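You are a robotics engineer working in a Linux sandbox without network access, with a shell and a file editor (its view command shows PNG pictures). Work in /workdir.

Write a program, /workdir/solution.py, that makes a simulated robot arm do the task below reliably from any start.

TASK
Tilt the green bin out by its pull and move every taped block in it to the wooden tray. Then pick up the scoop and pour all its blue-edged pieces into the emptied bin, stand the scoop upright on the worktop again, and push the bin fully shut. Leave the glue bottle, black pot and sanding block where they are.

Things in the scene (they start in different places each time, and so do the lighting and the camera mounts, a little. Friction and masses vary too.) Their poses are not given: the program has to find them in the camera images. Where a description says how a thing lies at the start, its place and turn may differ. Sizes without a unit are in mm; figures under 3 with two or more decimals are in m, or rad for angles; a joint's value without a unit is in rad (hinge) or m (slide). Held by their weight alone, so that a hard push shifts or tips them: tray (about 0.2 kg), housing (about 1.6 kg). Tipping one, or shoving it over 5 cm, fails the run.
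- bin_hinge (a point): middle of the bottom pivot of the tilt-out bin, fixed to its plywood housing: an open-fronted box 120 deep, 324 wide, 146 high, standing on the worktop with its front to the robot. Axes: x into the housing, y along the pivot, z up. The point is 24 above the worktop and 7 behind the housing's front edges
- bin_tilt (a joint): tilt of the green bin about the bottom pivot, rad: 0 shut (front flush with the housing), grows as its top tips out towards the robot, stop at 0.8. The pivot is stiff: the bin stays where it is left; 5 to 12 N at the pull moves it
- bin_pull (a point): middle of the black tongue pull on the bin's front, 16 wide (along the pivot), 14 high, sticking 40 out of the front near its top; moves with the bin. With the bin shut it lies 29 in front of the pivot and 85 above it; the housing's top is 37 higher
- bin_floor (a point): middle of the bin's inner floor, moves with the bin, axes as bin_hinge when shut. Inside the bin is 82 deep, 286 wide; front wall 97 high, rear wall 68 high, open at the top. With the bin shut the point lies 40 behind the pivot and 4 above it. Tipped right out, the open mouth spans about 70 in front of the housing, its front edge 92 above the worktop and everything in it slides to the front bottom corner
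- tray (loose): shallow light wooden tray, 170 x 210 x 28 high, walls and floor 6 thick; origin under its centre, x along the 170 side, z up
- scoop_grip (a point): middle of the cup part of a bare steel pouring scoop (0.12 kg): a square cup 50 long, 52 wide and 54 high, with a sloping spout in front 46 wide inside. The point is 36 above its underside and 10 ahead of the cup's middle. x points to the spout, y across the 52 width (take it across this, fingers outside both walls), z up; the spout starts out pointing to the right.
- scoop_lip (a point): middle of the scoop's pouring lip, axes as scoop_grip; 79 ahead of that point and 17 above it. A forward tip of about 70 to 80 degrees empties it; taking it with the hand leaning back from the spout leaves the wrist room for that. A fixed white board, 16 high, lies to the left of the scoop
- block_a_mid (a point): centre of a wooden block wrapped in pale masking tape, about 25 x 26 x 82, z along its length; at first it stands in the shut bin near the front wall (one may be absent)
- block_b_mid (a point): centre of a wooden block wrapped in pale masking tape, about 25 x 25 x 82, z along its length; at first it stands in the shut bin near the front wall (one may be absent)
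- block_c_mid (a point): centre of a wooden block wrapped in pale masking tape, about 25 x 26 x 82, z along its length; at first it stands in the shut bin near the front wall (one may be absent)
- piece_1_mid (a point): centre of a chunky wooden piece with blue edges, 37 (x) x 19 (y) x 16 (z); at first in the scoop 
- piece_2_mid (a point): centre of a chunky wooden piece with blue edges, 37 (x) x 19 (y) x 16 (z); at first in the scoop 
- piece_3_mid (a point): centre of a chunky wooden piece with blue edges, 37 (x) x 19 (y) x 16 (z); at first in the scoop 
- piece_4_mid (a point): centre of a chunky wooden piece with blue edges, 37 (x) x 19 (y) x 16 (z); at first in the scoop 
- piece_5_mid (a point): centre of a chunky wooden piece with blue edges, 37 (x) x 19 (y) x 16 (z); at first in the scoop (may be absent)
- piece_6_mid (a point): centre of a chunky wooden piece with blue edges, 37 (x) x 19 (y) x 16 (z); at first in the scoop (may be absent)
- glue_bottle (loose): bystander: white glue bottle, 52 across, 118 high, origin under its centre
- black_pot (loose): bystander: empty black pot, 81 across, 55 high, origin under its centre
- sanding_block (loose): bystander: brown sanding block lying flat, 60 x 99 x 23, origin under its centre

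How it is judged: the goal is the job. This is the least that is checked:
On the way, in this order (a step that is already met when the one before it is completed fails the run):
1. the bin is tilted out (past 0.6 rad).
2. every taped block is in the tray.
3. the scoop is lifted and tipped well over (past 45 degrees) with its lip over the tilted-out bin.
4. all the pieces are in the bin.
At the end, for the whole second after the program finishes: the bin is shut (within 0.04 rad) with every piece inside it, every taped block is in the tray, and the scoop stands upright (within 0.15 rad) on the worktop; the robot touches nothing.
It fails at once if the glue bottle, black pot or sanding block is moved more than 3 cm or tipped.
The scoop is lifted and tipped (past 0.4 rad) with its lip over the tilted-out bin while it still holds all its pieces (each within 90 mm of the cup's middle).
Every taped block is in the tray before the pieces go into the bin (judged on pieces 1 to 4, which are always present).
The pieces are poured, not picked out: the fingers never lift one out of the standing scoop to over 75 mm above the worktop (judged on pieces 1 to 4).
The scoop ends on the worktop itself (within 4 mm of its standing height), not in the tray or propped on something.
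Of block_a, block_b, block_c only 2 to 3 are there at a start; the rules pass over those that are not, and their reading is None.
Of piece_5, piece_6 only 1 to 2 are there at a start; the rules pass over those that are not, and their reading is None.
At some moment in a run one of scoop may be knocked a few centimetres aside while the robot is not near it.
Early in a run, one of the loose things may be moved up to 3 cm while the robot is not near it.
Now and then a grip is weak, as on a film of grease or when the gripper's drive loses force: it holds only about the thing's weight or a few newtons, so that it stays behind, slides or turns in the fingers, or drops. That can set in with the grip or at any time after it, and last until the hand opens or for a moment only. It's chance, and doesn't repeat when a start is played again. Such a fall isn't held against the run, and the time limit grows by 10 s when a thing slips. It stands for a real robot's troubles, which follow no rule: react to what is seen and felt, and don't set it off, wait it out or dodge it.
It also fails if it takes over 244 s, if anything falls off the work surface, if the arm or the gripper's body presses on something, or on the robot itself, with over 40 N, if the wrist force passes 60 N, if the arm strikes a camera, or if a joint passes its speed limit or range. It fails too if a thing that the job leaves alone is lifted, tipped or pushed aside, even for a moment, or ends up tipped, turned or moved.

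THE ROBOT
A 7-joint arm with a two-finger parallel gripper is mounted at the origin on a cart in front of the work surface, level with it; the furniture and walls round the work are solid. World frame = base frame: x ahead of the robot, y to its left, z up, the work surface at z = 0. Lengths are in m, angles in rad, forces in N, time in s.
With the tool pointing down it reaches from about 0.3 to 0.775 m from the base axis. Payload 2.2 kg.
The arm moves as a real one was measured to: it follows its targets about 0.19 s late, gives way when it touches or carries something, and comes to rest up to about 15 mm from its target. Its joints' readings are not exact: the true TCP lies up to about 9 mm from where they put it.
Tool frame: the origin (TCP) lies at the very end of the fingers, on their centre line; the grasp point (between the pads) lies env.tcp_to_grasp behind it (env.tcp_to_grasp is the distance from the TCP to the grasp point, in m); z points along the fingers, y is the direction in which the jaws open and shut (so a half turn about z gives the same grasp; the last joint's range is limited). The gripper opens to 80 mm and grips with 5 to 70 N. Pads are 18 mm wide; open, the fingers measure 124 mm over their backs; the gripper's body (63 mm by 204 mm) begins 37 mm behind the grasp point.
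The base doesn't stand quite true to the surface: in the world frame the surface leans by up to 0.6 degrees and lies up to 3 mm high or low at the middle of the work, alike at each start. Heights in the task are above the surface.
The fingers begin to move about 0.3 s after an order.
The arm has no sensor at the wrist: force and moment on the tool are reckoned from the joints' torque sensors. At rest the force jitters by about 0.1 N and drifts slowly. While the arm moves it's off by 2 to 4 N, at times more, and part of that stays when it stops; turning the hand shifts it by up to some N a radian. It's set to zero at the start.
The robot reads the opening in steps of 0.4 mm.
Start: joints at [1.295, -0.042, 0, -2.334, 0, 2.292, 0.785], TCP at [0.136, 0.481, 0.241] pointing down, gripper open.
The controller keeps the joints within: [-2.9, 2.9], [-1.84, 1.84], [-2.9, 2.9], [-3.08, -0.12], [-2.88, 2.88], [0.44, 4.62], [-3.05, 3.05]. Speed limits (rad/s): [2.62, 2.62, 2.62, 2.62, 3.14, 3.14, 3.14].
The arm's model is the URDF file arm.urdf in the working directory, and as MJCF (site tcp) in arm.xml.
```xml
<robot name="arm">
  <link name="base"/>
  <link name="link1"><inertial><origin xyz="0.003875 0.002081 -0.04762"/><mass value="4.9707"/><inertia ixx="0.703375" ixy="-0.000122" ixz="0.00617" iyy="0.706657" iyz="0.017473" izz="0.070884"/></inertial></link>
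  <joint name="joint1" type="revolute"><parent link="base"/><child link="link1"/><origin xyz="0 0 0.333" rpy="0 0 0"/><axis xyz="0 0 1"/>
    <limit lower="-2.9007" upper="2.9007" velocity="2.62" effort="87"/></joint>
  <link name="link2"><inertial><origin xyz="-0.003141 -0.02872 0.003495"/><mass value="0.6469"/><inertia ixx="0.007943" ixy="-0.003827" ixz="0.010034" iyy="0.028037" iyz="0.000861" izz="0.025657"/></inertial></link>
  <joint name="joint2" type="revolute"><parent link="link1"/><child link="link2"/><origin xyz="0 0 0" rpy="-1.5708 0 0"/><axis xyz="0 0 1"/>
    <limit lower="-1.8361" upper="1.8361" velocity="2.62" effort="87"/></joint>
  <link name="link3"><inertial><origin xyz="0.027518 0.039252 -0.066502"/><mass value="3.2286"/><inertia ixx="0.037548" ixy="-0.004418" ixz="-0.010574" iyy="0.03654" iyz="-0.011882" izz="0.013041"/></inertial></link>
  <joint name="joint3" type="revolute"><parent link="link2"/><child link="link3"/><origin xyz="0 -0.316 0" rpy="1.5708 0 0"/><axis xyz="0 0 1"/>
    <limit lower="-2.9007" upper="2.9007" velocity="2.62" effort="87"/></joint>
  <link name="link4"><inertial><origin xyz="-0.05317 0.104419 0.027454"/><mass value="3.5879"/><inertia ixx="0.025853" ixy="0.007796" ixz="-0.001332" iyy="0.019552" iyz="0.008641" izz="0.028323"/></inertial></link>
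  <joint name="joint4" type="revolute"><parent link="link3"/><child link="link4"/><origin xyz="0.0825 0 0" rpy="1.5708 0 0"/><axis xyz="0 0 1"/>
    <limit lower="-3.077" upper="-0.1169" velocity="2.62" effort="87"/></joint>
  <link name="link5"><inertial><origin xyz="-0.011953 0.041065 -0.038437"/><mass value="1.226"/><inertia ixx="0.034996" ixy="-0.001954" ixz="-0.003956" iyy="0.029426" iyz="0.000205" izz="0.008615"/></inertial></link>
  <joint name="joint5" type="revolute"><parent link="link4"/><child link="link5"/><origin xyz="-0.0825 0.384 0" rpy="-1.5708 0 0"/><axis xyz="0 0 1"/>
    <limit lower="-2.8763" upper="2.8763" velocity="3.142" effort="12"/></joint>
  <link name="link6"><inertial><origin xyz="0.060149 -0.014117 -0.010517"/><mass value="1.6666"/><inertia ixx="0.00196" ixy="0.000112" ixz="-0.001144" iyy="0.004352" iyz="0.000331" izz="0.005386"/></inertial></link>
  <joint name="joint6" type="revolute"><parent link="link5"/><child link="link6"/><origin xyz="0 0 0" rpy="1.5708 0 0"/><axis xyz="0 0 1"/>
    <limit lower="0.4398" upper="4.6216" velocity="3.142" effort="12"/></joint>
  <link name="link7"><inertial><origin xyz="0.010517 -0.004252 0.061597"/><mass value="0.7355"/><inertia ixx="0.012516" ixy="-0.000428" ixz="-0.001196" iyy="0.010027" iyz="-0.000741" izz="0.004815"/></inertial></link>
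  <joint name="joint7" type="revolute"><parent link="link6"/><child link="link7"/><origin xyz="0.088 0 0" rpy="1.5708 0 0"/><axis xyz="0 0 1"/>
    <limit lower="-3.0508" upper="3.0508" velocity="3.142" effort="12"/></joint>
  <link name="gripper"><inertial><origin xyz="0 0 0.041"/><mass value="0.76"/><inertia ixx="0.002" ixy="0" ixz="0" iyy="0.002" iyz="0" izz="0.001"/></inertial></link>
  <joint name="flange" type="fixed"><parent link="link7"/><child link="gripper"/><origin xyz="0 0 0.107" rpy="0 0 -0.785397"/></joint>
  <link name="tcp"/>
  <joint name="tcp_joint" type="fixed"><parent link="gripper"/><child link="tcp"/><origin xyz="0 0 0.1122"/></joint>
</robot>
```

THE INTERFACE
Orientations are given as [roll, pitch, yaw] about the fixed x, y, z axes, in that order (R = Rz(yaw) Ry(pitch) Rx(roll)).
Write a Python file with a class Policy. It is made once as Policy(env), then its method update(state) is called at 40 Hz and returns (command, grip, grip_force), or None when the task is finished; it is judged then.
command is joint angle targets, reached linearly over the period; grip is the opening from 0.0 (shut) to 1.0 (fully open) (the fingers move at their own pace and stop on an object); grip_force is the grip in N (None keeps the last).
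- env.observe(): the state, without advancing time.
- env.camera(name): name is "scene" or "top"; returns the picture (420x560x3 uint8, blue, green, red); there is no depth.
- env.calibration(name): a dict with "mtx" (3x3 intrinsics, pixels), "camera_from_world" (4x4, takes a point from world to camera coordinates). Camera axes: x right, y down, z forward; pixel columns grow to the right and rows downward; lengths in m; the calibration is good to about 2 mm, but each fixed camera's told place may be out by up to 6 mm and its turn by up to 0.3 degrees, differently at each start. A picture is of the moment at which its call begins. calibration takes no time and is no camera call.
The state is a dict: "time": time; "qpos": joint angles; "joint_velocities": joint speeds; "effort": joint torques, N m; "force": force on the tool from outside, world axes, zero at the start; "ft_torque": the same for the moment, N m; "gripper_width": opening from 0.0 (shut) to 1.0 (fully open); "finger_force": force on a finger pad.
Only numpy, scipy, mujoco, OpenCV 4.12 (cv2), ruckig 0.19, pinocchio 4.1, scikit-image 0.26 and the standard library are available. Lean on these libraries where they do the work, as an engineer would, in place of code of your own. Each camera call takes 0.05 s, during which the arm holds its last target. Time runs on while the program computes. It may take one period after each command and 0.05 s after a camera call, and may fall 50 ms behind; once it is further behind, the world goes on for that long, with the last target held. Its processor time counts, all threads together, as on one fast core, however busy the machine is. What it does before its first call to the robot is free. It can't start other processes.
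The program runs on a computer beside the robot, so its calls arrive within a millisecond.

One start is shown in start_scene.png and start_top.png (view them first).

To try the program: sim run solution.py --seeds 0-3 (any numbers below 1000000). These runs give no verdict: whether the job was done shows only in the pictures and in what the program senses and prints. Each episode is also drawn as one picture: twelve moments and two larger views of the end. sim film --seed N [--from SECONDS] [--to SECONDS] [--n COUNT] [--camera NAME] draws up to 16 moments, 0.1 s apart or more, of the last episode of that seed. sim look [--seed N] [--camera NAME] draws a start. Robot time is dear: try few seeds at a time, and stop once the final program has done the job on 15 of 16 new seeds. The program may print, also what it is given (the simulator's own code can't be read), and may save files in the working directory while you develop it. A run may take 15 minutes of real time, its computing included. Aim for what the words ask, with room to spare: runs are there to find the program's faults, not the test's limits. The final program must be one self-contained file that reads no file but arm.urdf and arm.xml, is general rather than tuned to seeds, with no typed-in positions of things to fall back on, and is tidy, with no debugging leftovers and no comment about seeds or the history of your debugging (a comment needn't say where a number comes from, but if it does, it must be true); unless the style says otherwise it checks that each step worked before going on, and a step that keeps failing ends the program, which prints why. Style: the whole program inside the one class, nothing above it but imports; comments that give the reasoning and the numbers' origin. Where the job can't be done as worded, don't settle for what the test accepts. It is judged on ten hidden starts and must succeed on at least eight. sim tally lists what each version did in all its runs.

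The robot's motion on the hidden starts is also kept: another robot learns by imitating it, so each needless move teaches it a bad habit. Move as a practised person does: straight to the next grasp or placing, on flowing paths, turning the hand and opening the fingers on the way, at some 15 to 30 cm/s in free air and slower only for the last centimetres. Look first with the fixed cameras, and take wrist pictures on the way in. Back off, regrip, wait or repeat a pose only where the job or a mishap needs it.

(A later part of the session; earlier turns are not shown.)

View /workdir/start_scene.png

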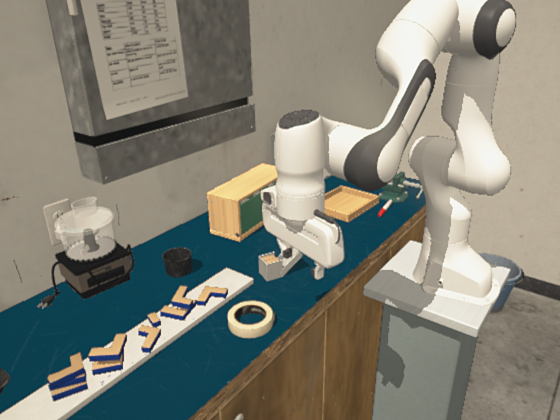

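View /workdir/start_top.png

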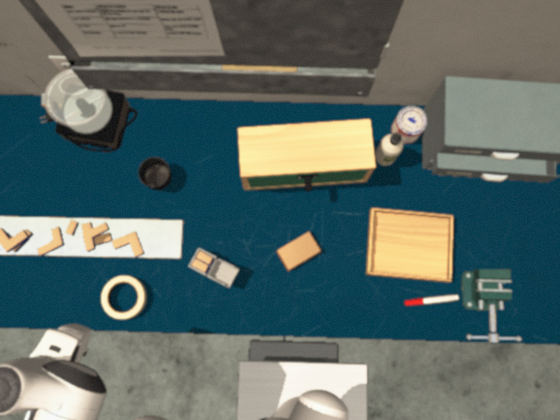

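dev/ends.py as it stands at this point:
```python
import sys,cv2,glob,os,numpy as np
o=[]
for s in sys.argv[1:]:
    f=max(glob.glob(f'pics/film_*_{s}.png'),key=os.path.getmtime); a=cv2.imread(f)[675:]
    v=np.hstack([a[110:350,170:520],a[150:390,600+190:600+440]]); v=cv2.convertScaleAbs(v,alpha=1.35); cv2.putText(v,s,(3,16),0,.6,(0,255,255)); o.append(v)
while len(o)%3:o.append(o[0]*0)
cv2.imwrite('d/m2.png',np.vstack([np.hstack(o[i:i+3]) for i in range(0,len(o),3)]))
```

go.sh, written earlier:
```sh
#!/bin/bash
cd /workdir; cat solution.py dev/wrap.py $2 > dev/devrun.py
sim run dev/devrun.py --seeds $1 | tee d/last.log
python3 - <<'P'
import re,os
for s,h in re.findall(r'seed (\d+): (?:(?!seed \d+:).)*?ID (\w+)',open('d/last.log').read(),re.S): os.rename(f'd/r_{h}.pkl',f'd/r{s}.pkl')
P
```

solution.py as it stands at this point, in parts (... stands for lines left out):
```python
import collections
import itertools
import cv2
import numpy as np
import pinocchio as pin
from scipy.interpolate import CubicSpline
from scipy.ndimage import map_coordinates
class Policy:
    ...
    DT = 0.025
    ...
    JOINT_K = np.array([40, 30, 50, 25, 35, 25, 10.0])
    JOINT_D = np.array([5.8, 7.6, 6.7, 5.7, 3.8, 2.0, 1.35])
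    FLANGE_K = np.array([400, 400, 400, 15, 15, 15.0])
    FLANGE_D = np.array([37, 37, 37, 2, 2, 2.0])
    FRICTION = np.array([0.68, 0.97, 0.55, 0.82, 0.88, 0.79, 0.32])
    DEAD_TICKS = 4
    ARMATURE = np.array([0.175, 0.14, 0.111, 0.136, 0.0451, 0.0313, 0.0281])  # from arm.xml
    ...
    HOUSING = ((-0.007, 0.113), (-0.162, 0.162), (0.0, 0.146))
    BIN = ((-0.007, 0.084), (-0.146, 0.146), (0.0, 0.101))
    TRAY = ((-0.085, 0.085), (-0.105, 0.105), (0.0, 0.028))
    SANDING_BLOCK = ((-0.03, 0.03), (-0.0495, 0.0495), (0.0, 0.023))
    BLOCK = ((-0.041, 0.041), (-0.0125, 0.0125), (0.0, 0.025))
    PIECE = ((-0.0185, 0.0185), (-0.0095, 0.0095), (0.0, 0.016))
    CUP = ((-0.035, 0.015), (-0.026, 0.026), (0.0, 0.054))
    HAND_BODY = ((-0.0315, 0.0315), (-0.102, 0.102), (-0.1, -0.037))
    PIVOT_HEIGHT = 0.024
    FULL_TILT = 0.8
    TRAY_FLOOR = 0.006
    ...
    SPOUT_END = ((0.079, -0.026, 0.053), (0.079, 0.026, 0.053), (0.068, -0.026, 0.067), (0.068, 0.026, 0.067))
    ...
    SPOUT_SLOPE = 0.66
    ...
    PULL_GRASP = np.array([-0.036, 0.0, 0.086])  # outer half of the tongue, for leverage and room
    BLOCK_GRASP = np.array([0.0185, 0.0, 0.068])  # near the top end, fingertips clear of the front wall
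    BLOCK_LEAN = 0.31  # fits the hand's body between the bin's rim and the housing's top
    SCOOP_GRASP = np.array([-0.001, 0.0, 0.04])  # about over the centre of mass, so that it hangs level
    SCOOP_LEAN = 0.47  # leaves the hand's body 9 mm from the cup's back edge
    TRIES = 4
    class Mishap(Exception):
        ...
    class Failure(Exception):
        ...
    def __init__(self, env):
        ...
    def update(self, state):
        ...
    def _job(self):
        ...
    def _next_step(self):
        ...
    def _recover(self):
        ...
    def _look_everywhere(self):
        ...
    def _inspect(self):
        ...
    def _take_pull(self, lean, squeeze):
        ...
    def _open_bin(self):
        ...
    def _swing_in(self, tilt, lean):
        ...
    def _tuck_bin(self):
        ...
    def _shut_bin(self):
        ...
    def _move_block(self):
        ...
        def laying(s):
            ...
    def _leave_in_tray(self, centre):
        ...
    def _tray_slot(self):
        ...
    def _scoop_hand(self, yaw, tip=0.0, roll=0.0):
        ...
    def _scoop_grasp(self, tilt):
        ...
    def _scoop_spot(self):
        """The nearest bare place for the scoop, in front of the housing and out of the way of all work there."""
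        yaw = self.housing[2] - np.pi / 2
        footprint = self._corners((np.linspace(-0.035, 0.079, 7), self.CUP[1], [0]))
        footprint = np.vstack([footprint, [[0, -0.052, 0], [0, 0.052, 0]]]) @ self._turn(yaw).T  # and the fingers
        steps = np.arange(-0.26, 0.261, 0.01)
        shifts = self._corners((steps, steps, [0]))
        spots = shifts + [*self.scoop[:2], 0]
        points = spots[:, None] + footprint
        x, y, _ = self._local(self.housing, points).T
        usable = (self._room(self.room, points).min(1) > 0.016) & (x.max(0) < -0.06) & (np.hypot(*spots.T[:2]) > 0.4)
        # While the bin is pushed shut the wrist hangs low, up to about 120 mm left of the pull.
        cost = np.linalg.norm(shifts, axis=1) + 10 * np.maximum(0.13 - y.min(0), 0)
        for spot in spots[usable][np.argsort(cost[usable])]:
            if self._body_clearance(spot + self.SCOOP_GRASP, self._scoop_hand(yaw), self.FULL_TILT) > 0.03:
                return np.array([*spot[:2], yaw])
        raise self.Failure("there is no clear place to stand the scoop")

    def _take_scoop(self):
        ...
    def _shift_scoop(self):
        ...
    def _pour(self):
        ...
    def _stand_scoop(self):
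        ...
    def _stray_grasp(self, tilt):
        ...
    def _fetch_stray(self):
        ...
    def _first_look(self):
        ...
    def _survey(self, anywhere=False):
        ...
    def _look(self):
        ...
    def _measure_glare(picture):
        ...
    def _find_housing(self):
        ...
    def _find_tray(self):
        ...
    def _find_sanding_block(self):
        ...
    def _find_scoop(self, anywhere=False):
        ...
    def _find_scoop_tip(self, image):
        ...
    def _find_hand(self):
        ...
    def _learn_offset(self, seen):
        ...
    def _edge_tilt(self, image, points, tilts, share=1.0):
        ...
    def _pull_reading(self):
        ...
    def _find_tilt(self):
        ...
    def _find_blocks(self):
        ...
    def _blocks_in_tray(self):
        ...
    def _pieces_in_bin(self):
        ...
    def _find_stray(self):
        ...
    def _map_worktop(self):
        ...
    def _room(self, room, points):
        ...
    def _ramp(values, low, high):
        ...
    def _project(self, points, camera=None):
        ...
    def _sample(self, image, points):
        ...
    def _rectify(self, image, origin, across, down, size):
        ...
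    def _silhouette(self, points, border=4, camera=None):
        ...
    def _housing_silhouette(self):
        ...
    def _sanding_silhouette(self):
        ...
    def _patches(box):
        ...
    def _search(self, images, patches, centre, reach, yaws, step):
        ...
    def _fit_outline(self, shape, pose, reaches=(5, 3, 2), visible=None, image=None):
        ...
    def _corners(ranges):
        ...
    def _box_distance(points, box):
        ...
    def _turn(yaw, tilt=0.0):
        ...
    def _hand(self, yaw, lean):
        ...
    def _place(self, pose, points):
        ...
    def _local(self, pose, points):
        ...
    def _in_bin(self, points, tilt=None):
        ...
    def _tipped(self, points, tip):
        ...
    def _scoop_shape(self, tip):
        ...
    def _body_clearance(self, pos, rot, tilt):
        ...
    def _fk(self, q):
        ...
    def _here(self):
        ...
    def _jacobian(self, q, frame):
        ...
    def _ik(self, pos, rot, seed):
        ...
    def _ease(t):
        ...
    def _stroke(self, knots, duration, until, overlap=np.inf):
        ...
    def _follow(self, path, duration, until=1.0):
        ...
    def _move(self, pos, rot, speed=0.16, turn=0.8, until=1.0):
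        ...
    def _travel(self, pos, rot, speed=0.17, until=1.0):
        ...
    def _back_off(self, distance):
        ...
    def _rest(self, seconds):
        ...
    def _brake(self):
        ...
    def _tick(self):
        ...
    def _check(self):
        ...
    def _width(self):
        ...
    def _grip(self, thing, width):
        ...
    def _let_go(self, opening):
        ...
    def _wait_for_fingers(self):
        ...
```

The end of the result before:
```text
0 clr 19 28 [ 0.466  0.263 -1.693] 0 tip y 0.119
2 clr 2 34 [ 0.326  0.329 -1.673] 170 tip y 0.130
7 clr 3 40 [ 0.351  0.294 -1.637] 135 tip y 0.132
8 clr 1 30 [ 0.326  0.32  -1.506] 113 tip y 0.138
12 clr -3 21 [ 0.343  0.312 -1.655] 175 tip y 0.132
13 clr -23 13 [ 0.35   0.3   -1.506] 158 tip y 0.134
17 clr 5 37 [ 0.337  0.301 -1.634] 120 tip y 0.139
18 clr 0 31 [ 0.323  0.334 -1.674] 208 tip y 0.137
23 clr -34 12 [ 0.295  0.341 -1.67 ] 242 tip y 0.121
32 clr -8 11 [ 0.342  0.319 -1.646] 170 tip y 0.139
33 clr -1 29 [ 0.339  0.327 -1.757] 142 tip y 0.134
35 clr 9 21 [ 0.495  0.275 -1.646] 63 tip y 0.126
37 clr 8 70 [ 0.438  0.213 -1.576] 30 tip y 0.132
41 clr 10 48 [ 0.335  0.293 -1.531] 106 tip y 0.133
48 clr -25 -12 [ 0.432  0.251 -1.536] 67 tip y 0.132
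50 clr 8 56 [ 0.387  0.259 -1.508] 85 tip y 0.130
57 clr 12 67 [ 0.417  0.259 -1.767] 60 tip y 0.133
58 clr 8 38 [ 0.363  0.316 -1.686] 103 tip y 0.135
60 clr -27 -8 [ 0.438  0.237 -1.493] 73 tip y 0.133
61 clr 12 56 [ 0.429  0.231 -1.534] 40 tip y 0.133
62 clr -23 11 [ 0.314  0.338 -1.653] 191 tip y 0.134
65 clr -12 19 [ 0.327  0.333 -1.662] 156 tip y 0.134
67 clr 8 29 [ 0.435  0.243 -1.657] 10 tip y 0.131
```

```bash
cd /workdir && sed -i 's/+ 10 \* np.maximum(0.13/+ 30 * np.maximum(0.13/' solution.py && time dev/go.sh 13,48,71 2>&1 | tail -30; for s in 13 48 71; do python3 dev/an.py $s | cut -c1-190; cp d/m.png d/m_$s.png; done; python3 dev/ends.py 13 48 71
```

```text
seed 13: ran (50.6 s, 0.1 s of it while the program computed)
  peaks (forces smoothed over 0.04 s; joint_speed as a share of its limit): {'wrist_N': 8.95, 'joint_speed': 0.66}
  printed:
    Done: blocks in the tray, pieces in the shut bin, scoop upright.
    ID 4bfa08
seed 48: ran (63.4 s, 0.15 s of it while the program computed)
  peaks (forces smoothed over 0.04 s; joint_speed as a share of its limit): {'wrist_N': 14.78, 'joint_speed': 0.54}
  printed:
    2.1 s, shift scoop: the scoop stands too close to the bin.
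    7.0 s, shift scoop: the hand has run into something.
    Done: blocks in the tray, pieces in the shut bin, scoop upright.
    ID 1047b3
seed 71: ran (50.06 s, 0.06 s of it while the program computed)
  peaks (forces smoothed over 0.04 s; joint_speed as a share of its limit): {'wrist_N': 9.13, 'joint_speed': 0.48}
  printed:
    Done: blocks in the tray, pieces in the shut bin, scoop upright.
    ID 1100a9
seed 13 drawn, picture: /workdir/pics/film_46_13.png
seed 48 drawn, picture: /workdir/pics/film_46_48.png
seed 71 drawn, picture: /workdir/pics/film_46_71.png
3 run
0.00 STEP _shift_scoop
3.67   grip scoop 52.500 39 [-0.1  1.3  1.4]
4.03 STEP _stand_scoop
5.95   survey H [0.569 0.102 0.065] tilt 0.003 T [ 0.453 -0.227  0.072] S [ 0.351  0.294 -1.648] 0.000 False loaded True B []
6.62 STEP _open_bin
8.70   hand [-0.  -2.1  0. ]
9.68   grip pull 15.700 25 [0.3 0.3 0.5]
9.68   offset [ 0.  -2.6  0. ]
11.68   survey H [0.569 0.102 0.06 ] tilt 0.800 T [ 0.453 -0.227  0.071] S [ 0.351  0.297 -1.639] 0.000 True loaded True B [-0.084  0.089]
12.45 STEP _move_block
14.28   grip block 25.500 12 [-0.3 -0.2  0.2]
17.43   survey H [0.569 0.102 0.06 ] tilt 0.800 T [ 0.453 -0.227  0.071] S [ 0.351  0.297 -1.636] 0.000 True loaded True B [0.089]
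18.38 STEP _move_block
21.70   grip block 25.200 12 [-0.  -0.8  0.6]
25.90   survey H [0.569 0.102 0.06 ] tilt 0.800 T [ 0.453 -0.227  0.071] S [ 0.351  0.297 -1.635] 0.000 True loaded True B []
27.48 STEP _pour
31.82   grip scoop 51.400 40 [-0.5 -0.2  1.3]
36.58 STEP _stand_scoop
40.70   survey H [0.569 0.102 0.06 ] tilt 0.800 T [ 0.453 -0.227  0.071] S [ 0.341  0.305 -1.51 ] 0.000 False loaded False B []
40.98   stray None
41.40 STEP _shut_bin
45.02   grip pull 15.000 70 [-0.4  1.1  0.2]
47.38   survey H [0.572 0.103 0.054] tilt 0.050 T [ 0.453 -0.227  0.071] S [ 0.342  0.306 -1.525] 0.000 True loaded False B []
48.20 STEP _inspect
49.10   survey H [0.571 0.103 0.055] tilt 0.003 T [ 0.453 -0.227  0.071] S [ 0.342  0.306 -1.526] 0.000 True loaded False B []
49.10 STEP None
gaps [(np.float64(0.0), np.float64(0.12)), (np.float64(11.7), np.float64(0.12)), (np.float64(45.0), np.float64(0.12))]
0.00 STEP _shift_scoop
3.42   survey H [0.574 0.042 0.043] tilt 0.008 T [ 0.48  -0.273  0.01 ] S [ 0.483  0.188 -2.05 ] 0.000 True loaded True B []
4.87   hand [1.8 8.9 0. ]
4.87 STEP _shift_scoop
9.49   survey H [ 0.58   0.04  -0.004] tilt 0.003 T [ 0.48  -0.273  0.01 ] S [ 0.493  0.183 -2.056] 0.000 True loaded True B []
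9.49 STEP _shift_scoop
11.82   grip scoop 56.500 36 [-2.2  2.6  1.3]
12.17 STEP _stand_scoop
13.92   survey H [ 0.584  0.039 -0.031] tilt -0.002 T [ 0.48  -0.273  0.01 ] S [ 0.393  0.253 -1.575] 0.000 False loaded True B []
14.57 STEP _open_bin
17.39   grip pull 15.700 25 [ 0.1 -2.7  0.5]
17.39   offset [1.6 3.3 0. ]
19.37   survey H [ 0.584  0.042 -0.053] tilt 0.800 T [ 0.48  -0.273  0.01 ] S [ 0.392  0.243 -1.673] 0.000 True loaded True B [-0.084  0.002  0.086]
20.14 STEP _move_block
21.97   grip block 25.200 12 [-0.2 -0.   0.1]
25.24   survey H [ 0.584  0.042 -0.054] tilt 0.800 T [ 0.481 -0.274  0.015] S [ 0.392  0.242 -1.669] 0.000 True loaded True B [0.003 0.086]
25.87 STEP _move_block
28.79   grip block 25.500 12 [ 0.1 -1.   0.4]
32.27   survey H [ 0.584  0.042 -0.054] tilt 0.800 T [ 0.48  -0.273  0.01 ] S [ 0.392  0.242 -1.668] 0.000 True loaded True B [0.086]
32.92 STEP _move_block
36.02   grip block 25.200 12 [ 0.  -0.9  0.6]
39.69   survey H [ 0.584  0.042 -0.053] tilt 0.800 T [ 0.48  -0.273  0.005] S [ 0.392  0.242 -1.668] 0.000 True loaded True B []
40.62 STEP _pour
44.72   grip scoop 51.400 40 [-0.4 -0.1  1.3]
49.37 STEP _stand_scoop
53.54   survey H [ 0.584  0.042 -0.054] tilt 0.800 T [ 0.48  -0.273  0.01 ] S [ 0.361  0.27  -1.624] 0.000 False loaded False B []
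53.82   stray None
54.24 STEP _shut_bin
57.84   grip pull 15.300 70 [-0.3  0.9  0.2]
60.14   survey H [ 0.588  0.043 -0.062] tilt 0.059 T [ 0.48  -0.273  0.01 ] S [ 0.363  0.272 -1.624] 0.000 True loaded False B []
60.97 STEP _inspect
61.87   survey H [ 0.587  0.043 -0.062] tilt 0.006 T [ 0.48  -0.273  0.009] S [ 0.363  0.272 -1.623] 0.000 True loaded False B []
61.87 STEP None
gaps [(np.float64(0.0), np.float64(0.14)), (np.float64(9.5), np.float64(0.12)), (np.float64(19.4), np.float64(0.12)), (np.float64(60.1), np.float64(0.12))]
0.00 STEP _open_bin
3.52   hand [ 8.2 -2.1  0. ]
4.50   grip pull 15.700 25 [-0.7 -0.3  0.6]
4.50   offset [ 8.2 -3.1  0. ]
6.45   survey H [0.526 0.042 0.059] tilt 0.782 T [ 0.498 -0.286 -0.085] S [ 0.418  0.233 -1.305] 0.000 True loaded True B [-0.075 -0.003  0.074]
7.22 STEP _move_block
9.07   grip block 25.500 12 [0.1 1.1 0.3]
12.47   survey H [0.526 0.042 0.058] tilt 0.781 T [ 0.498 -0.286 -0.087] S [ 0.418  0.233 -1.301] 0.000 True loaded True B [-0.003  0.074]
13.10 STEP _move_block
15.97   grip block 25.200 12 [ 0.4 -1.4  0.1]
19.50   survey H [0.526 0.042 0.058] tilt 0.780 T [ 0.498 -0.287 -0.085] S [ 0.418  0.233 -1.304] 0.000 True loaded True B [0.074]
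20.12 STEP _move_block
23.15   grip block 25.500 12 [ 0.8 -1.9  0.4]
26.85   survey H [0.527 0.041 0.07 ] tilt 0.788 T [ 0.498 -0.286 -0.087] S [ 0.418  0.233 -1.301] 0.000 True loaded True B []
27.48 STEP _pour
31.75   grip scoop 51.800 40 [-0.9  0.3  0.1]
36.23 STEP _stand_scoop
40.17   survey H [0.531 0.045 0.024] tilt 0.774 T [ 0.497 -0.287 -0.086] S [ 0.4    0.246 -1.501] 0.000 False loaded False B []
40.45   stray None
40.88 STEP _shut_bin
44.48   grip pull 15.300 70 [0.  0.8 0.4]
46.83   survey H [0.534 0.046 0.016] tilt 0.039 T [ 0.497 -0.286 -0.084] S [ 0.401  0.252 -1.519] 0.000 False loaded False B []
47.65 STEP _inspect
48.55   survey H [0.533 0.046 0.016] tilt -0.017 T [ 0.497 -0.287 -0.085] S [ 0.401  0.252 -1.516] 0.000 True loaded False B []
48.55 STEP None
gaps [(np.float64(30.0), np.float64(0.12)), (np.float64(44.5), np.float64(0.12))]

real	3m13.599s
user	0m0.213s
sys	0m0.047s
```

View /workdir/d/m_71.png

View /workdir/d/m_48.png

View /workdir/d/m2.png

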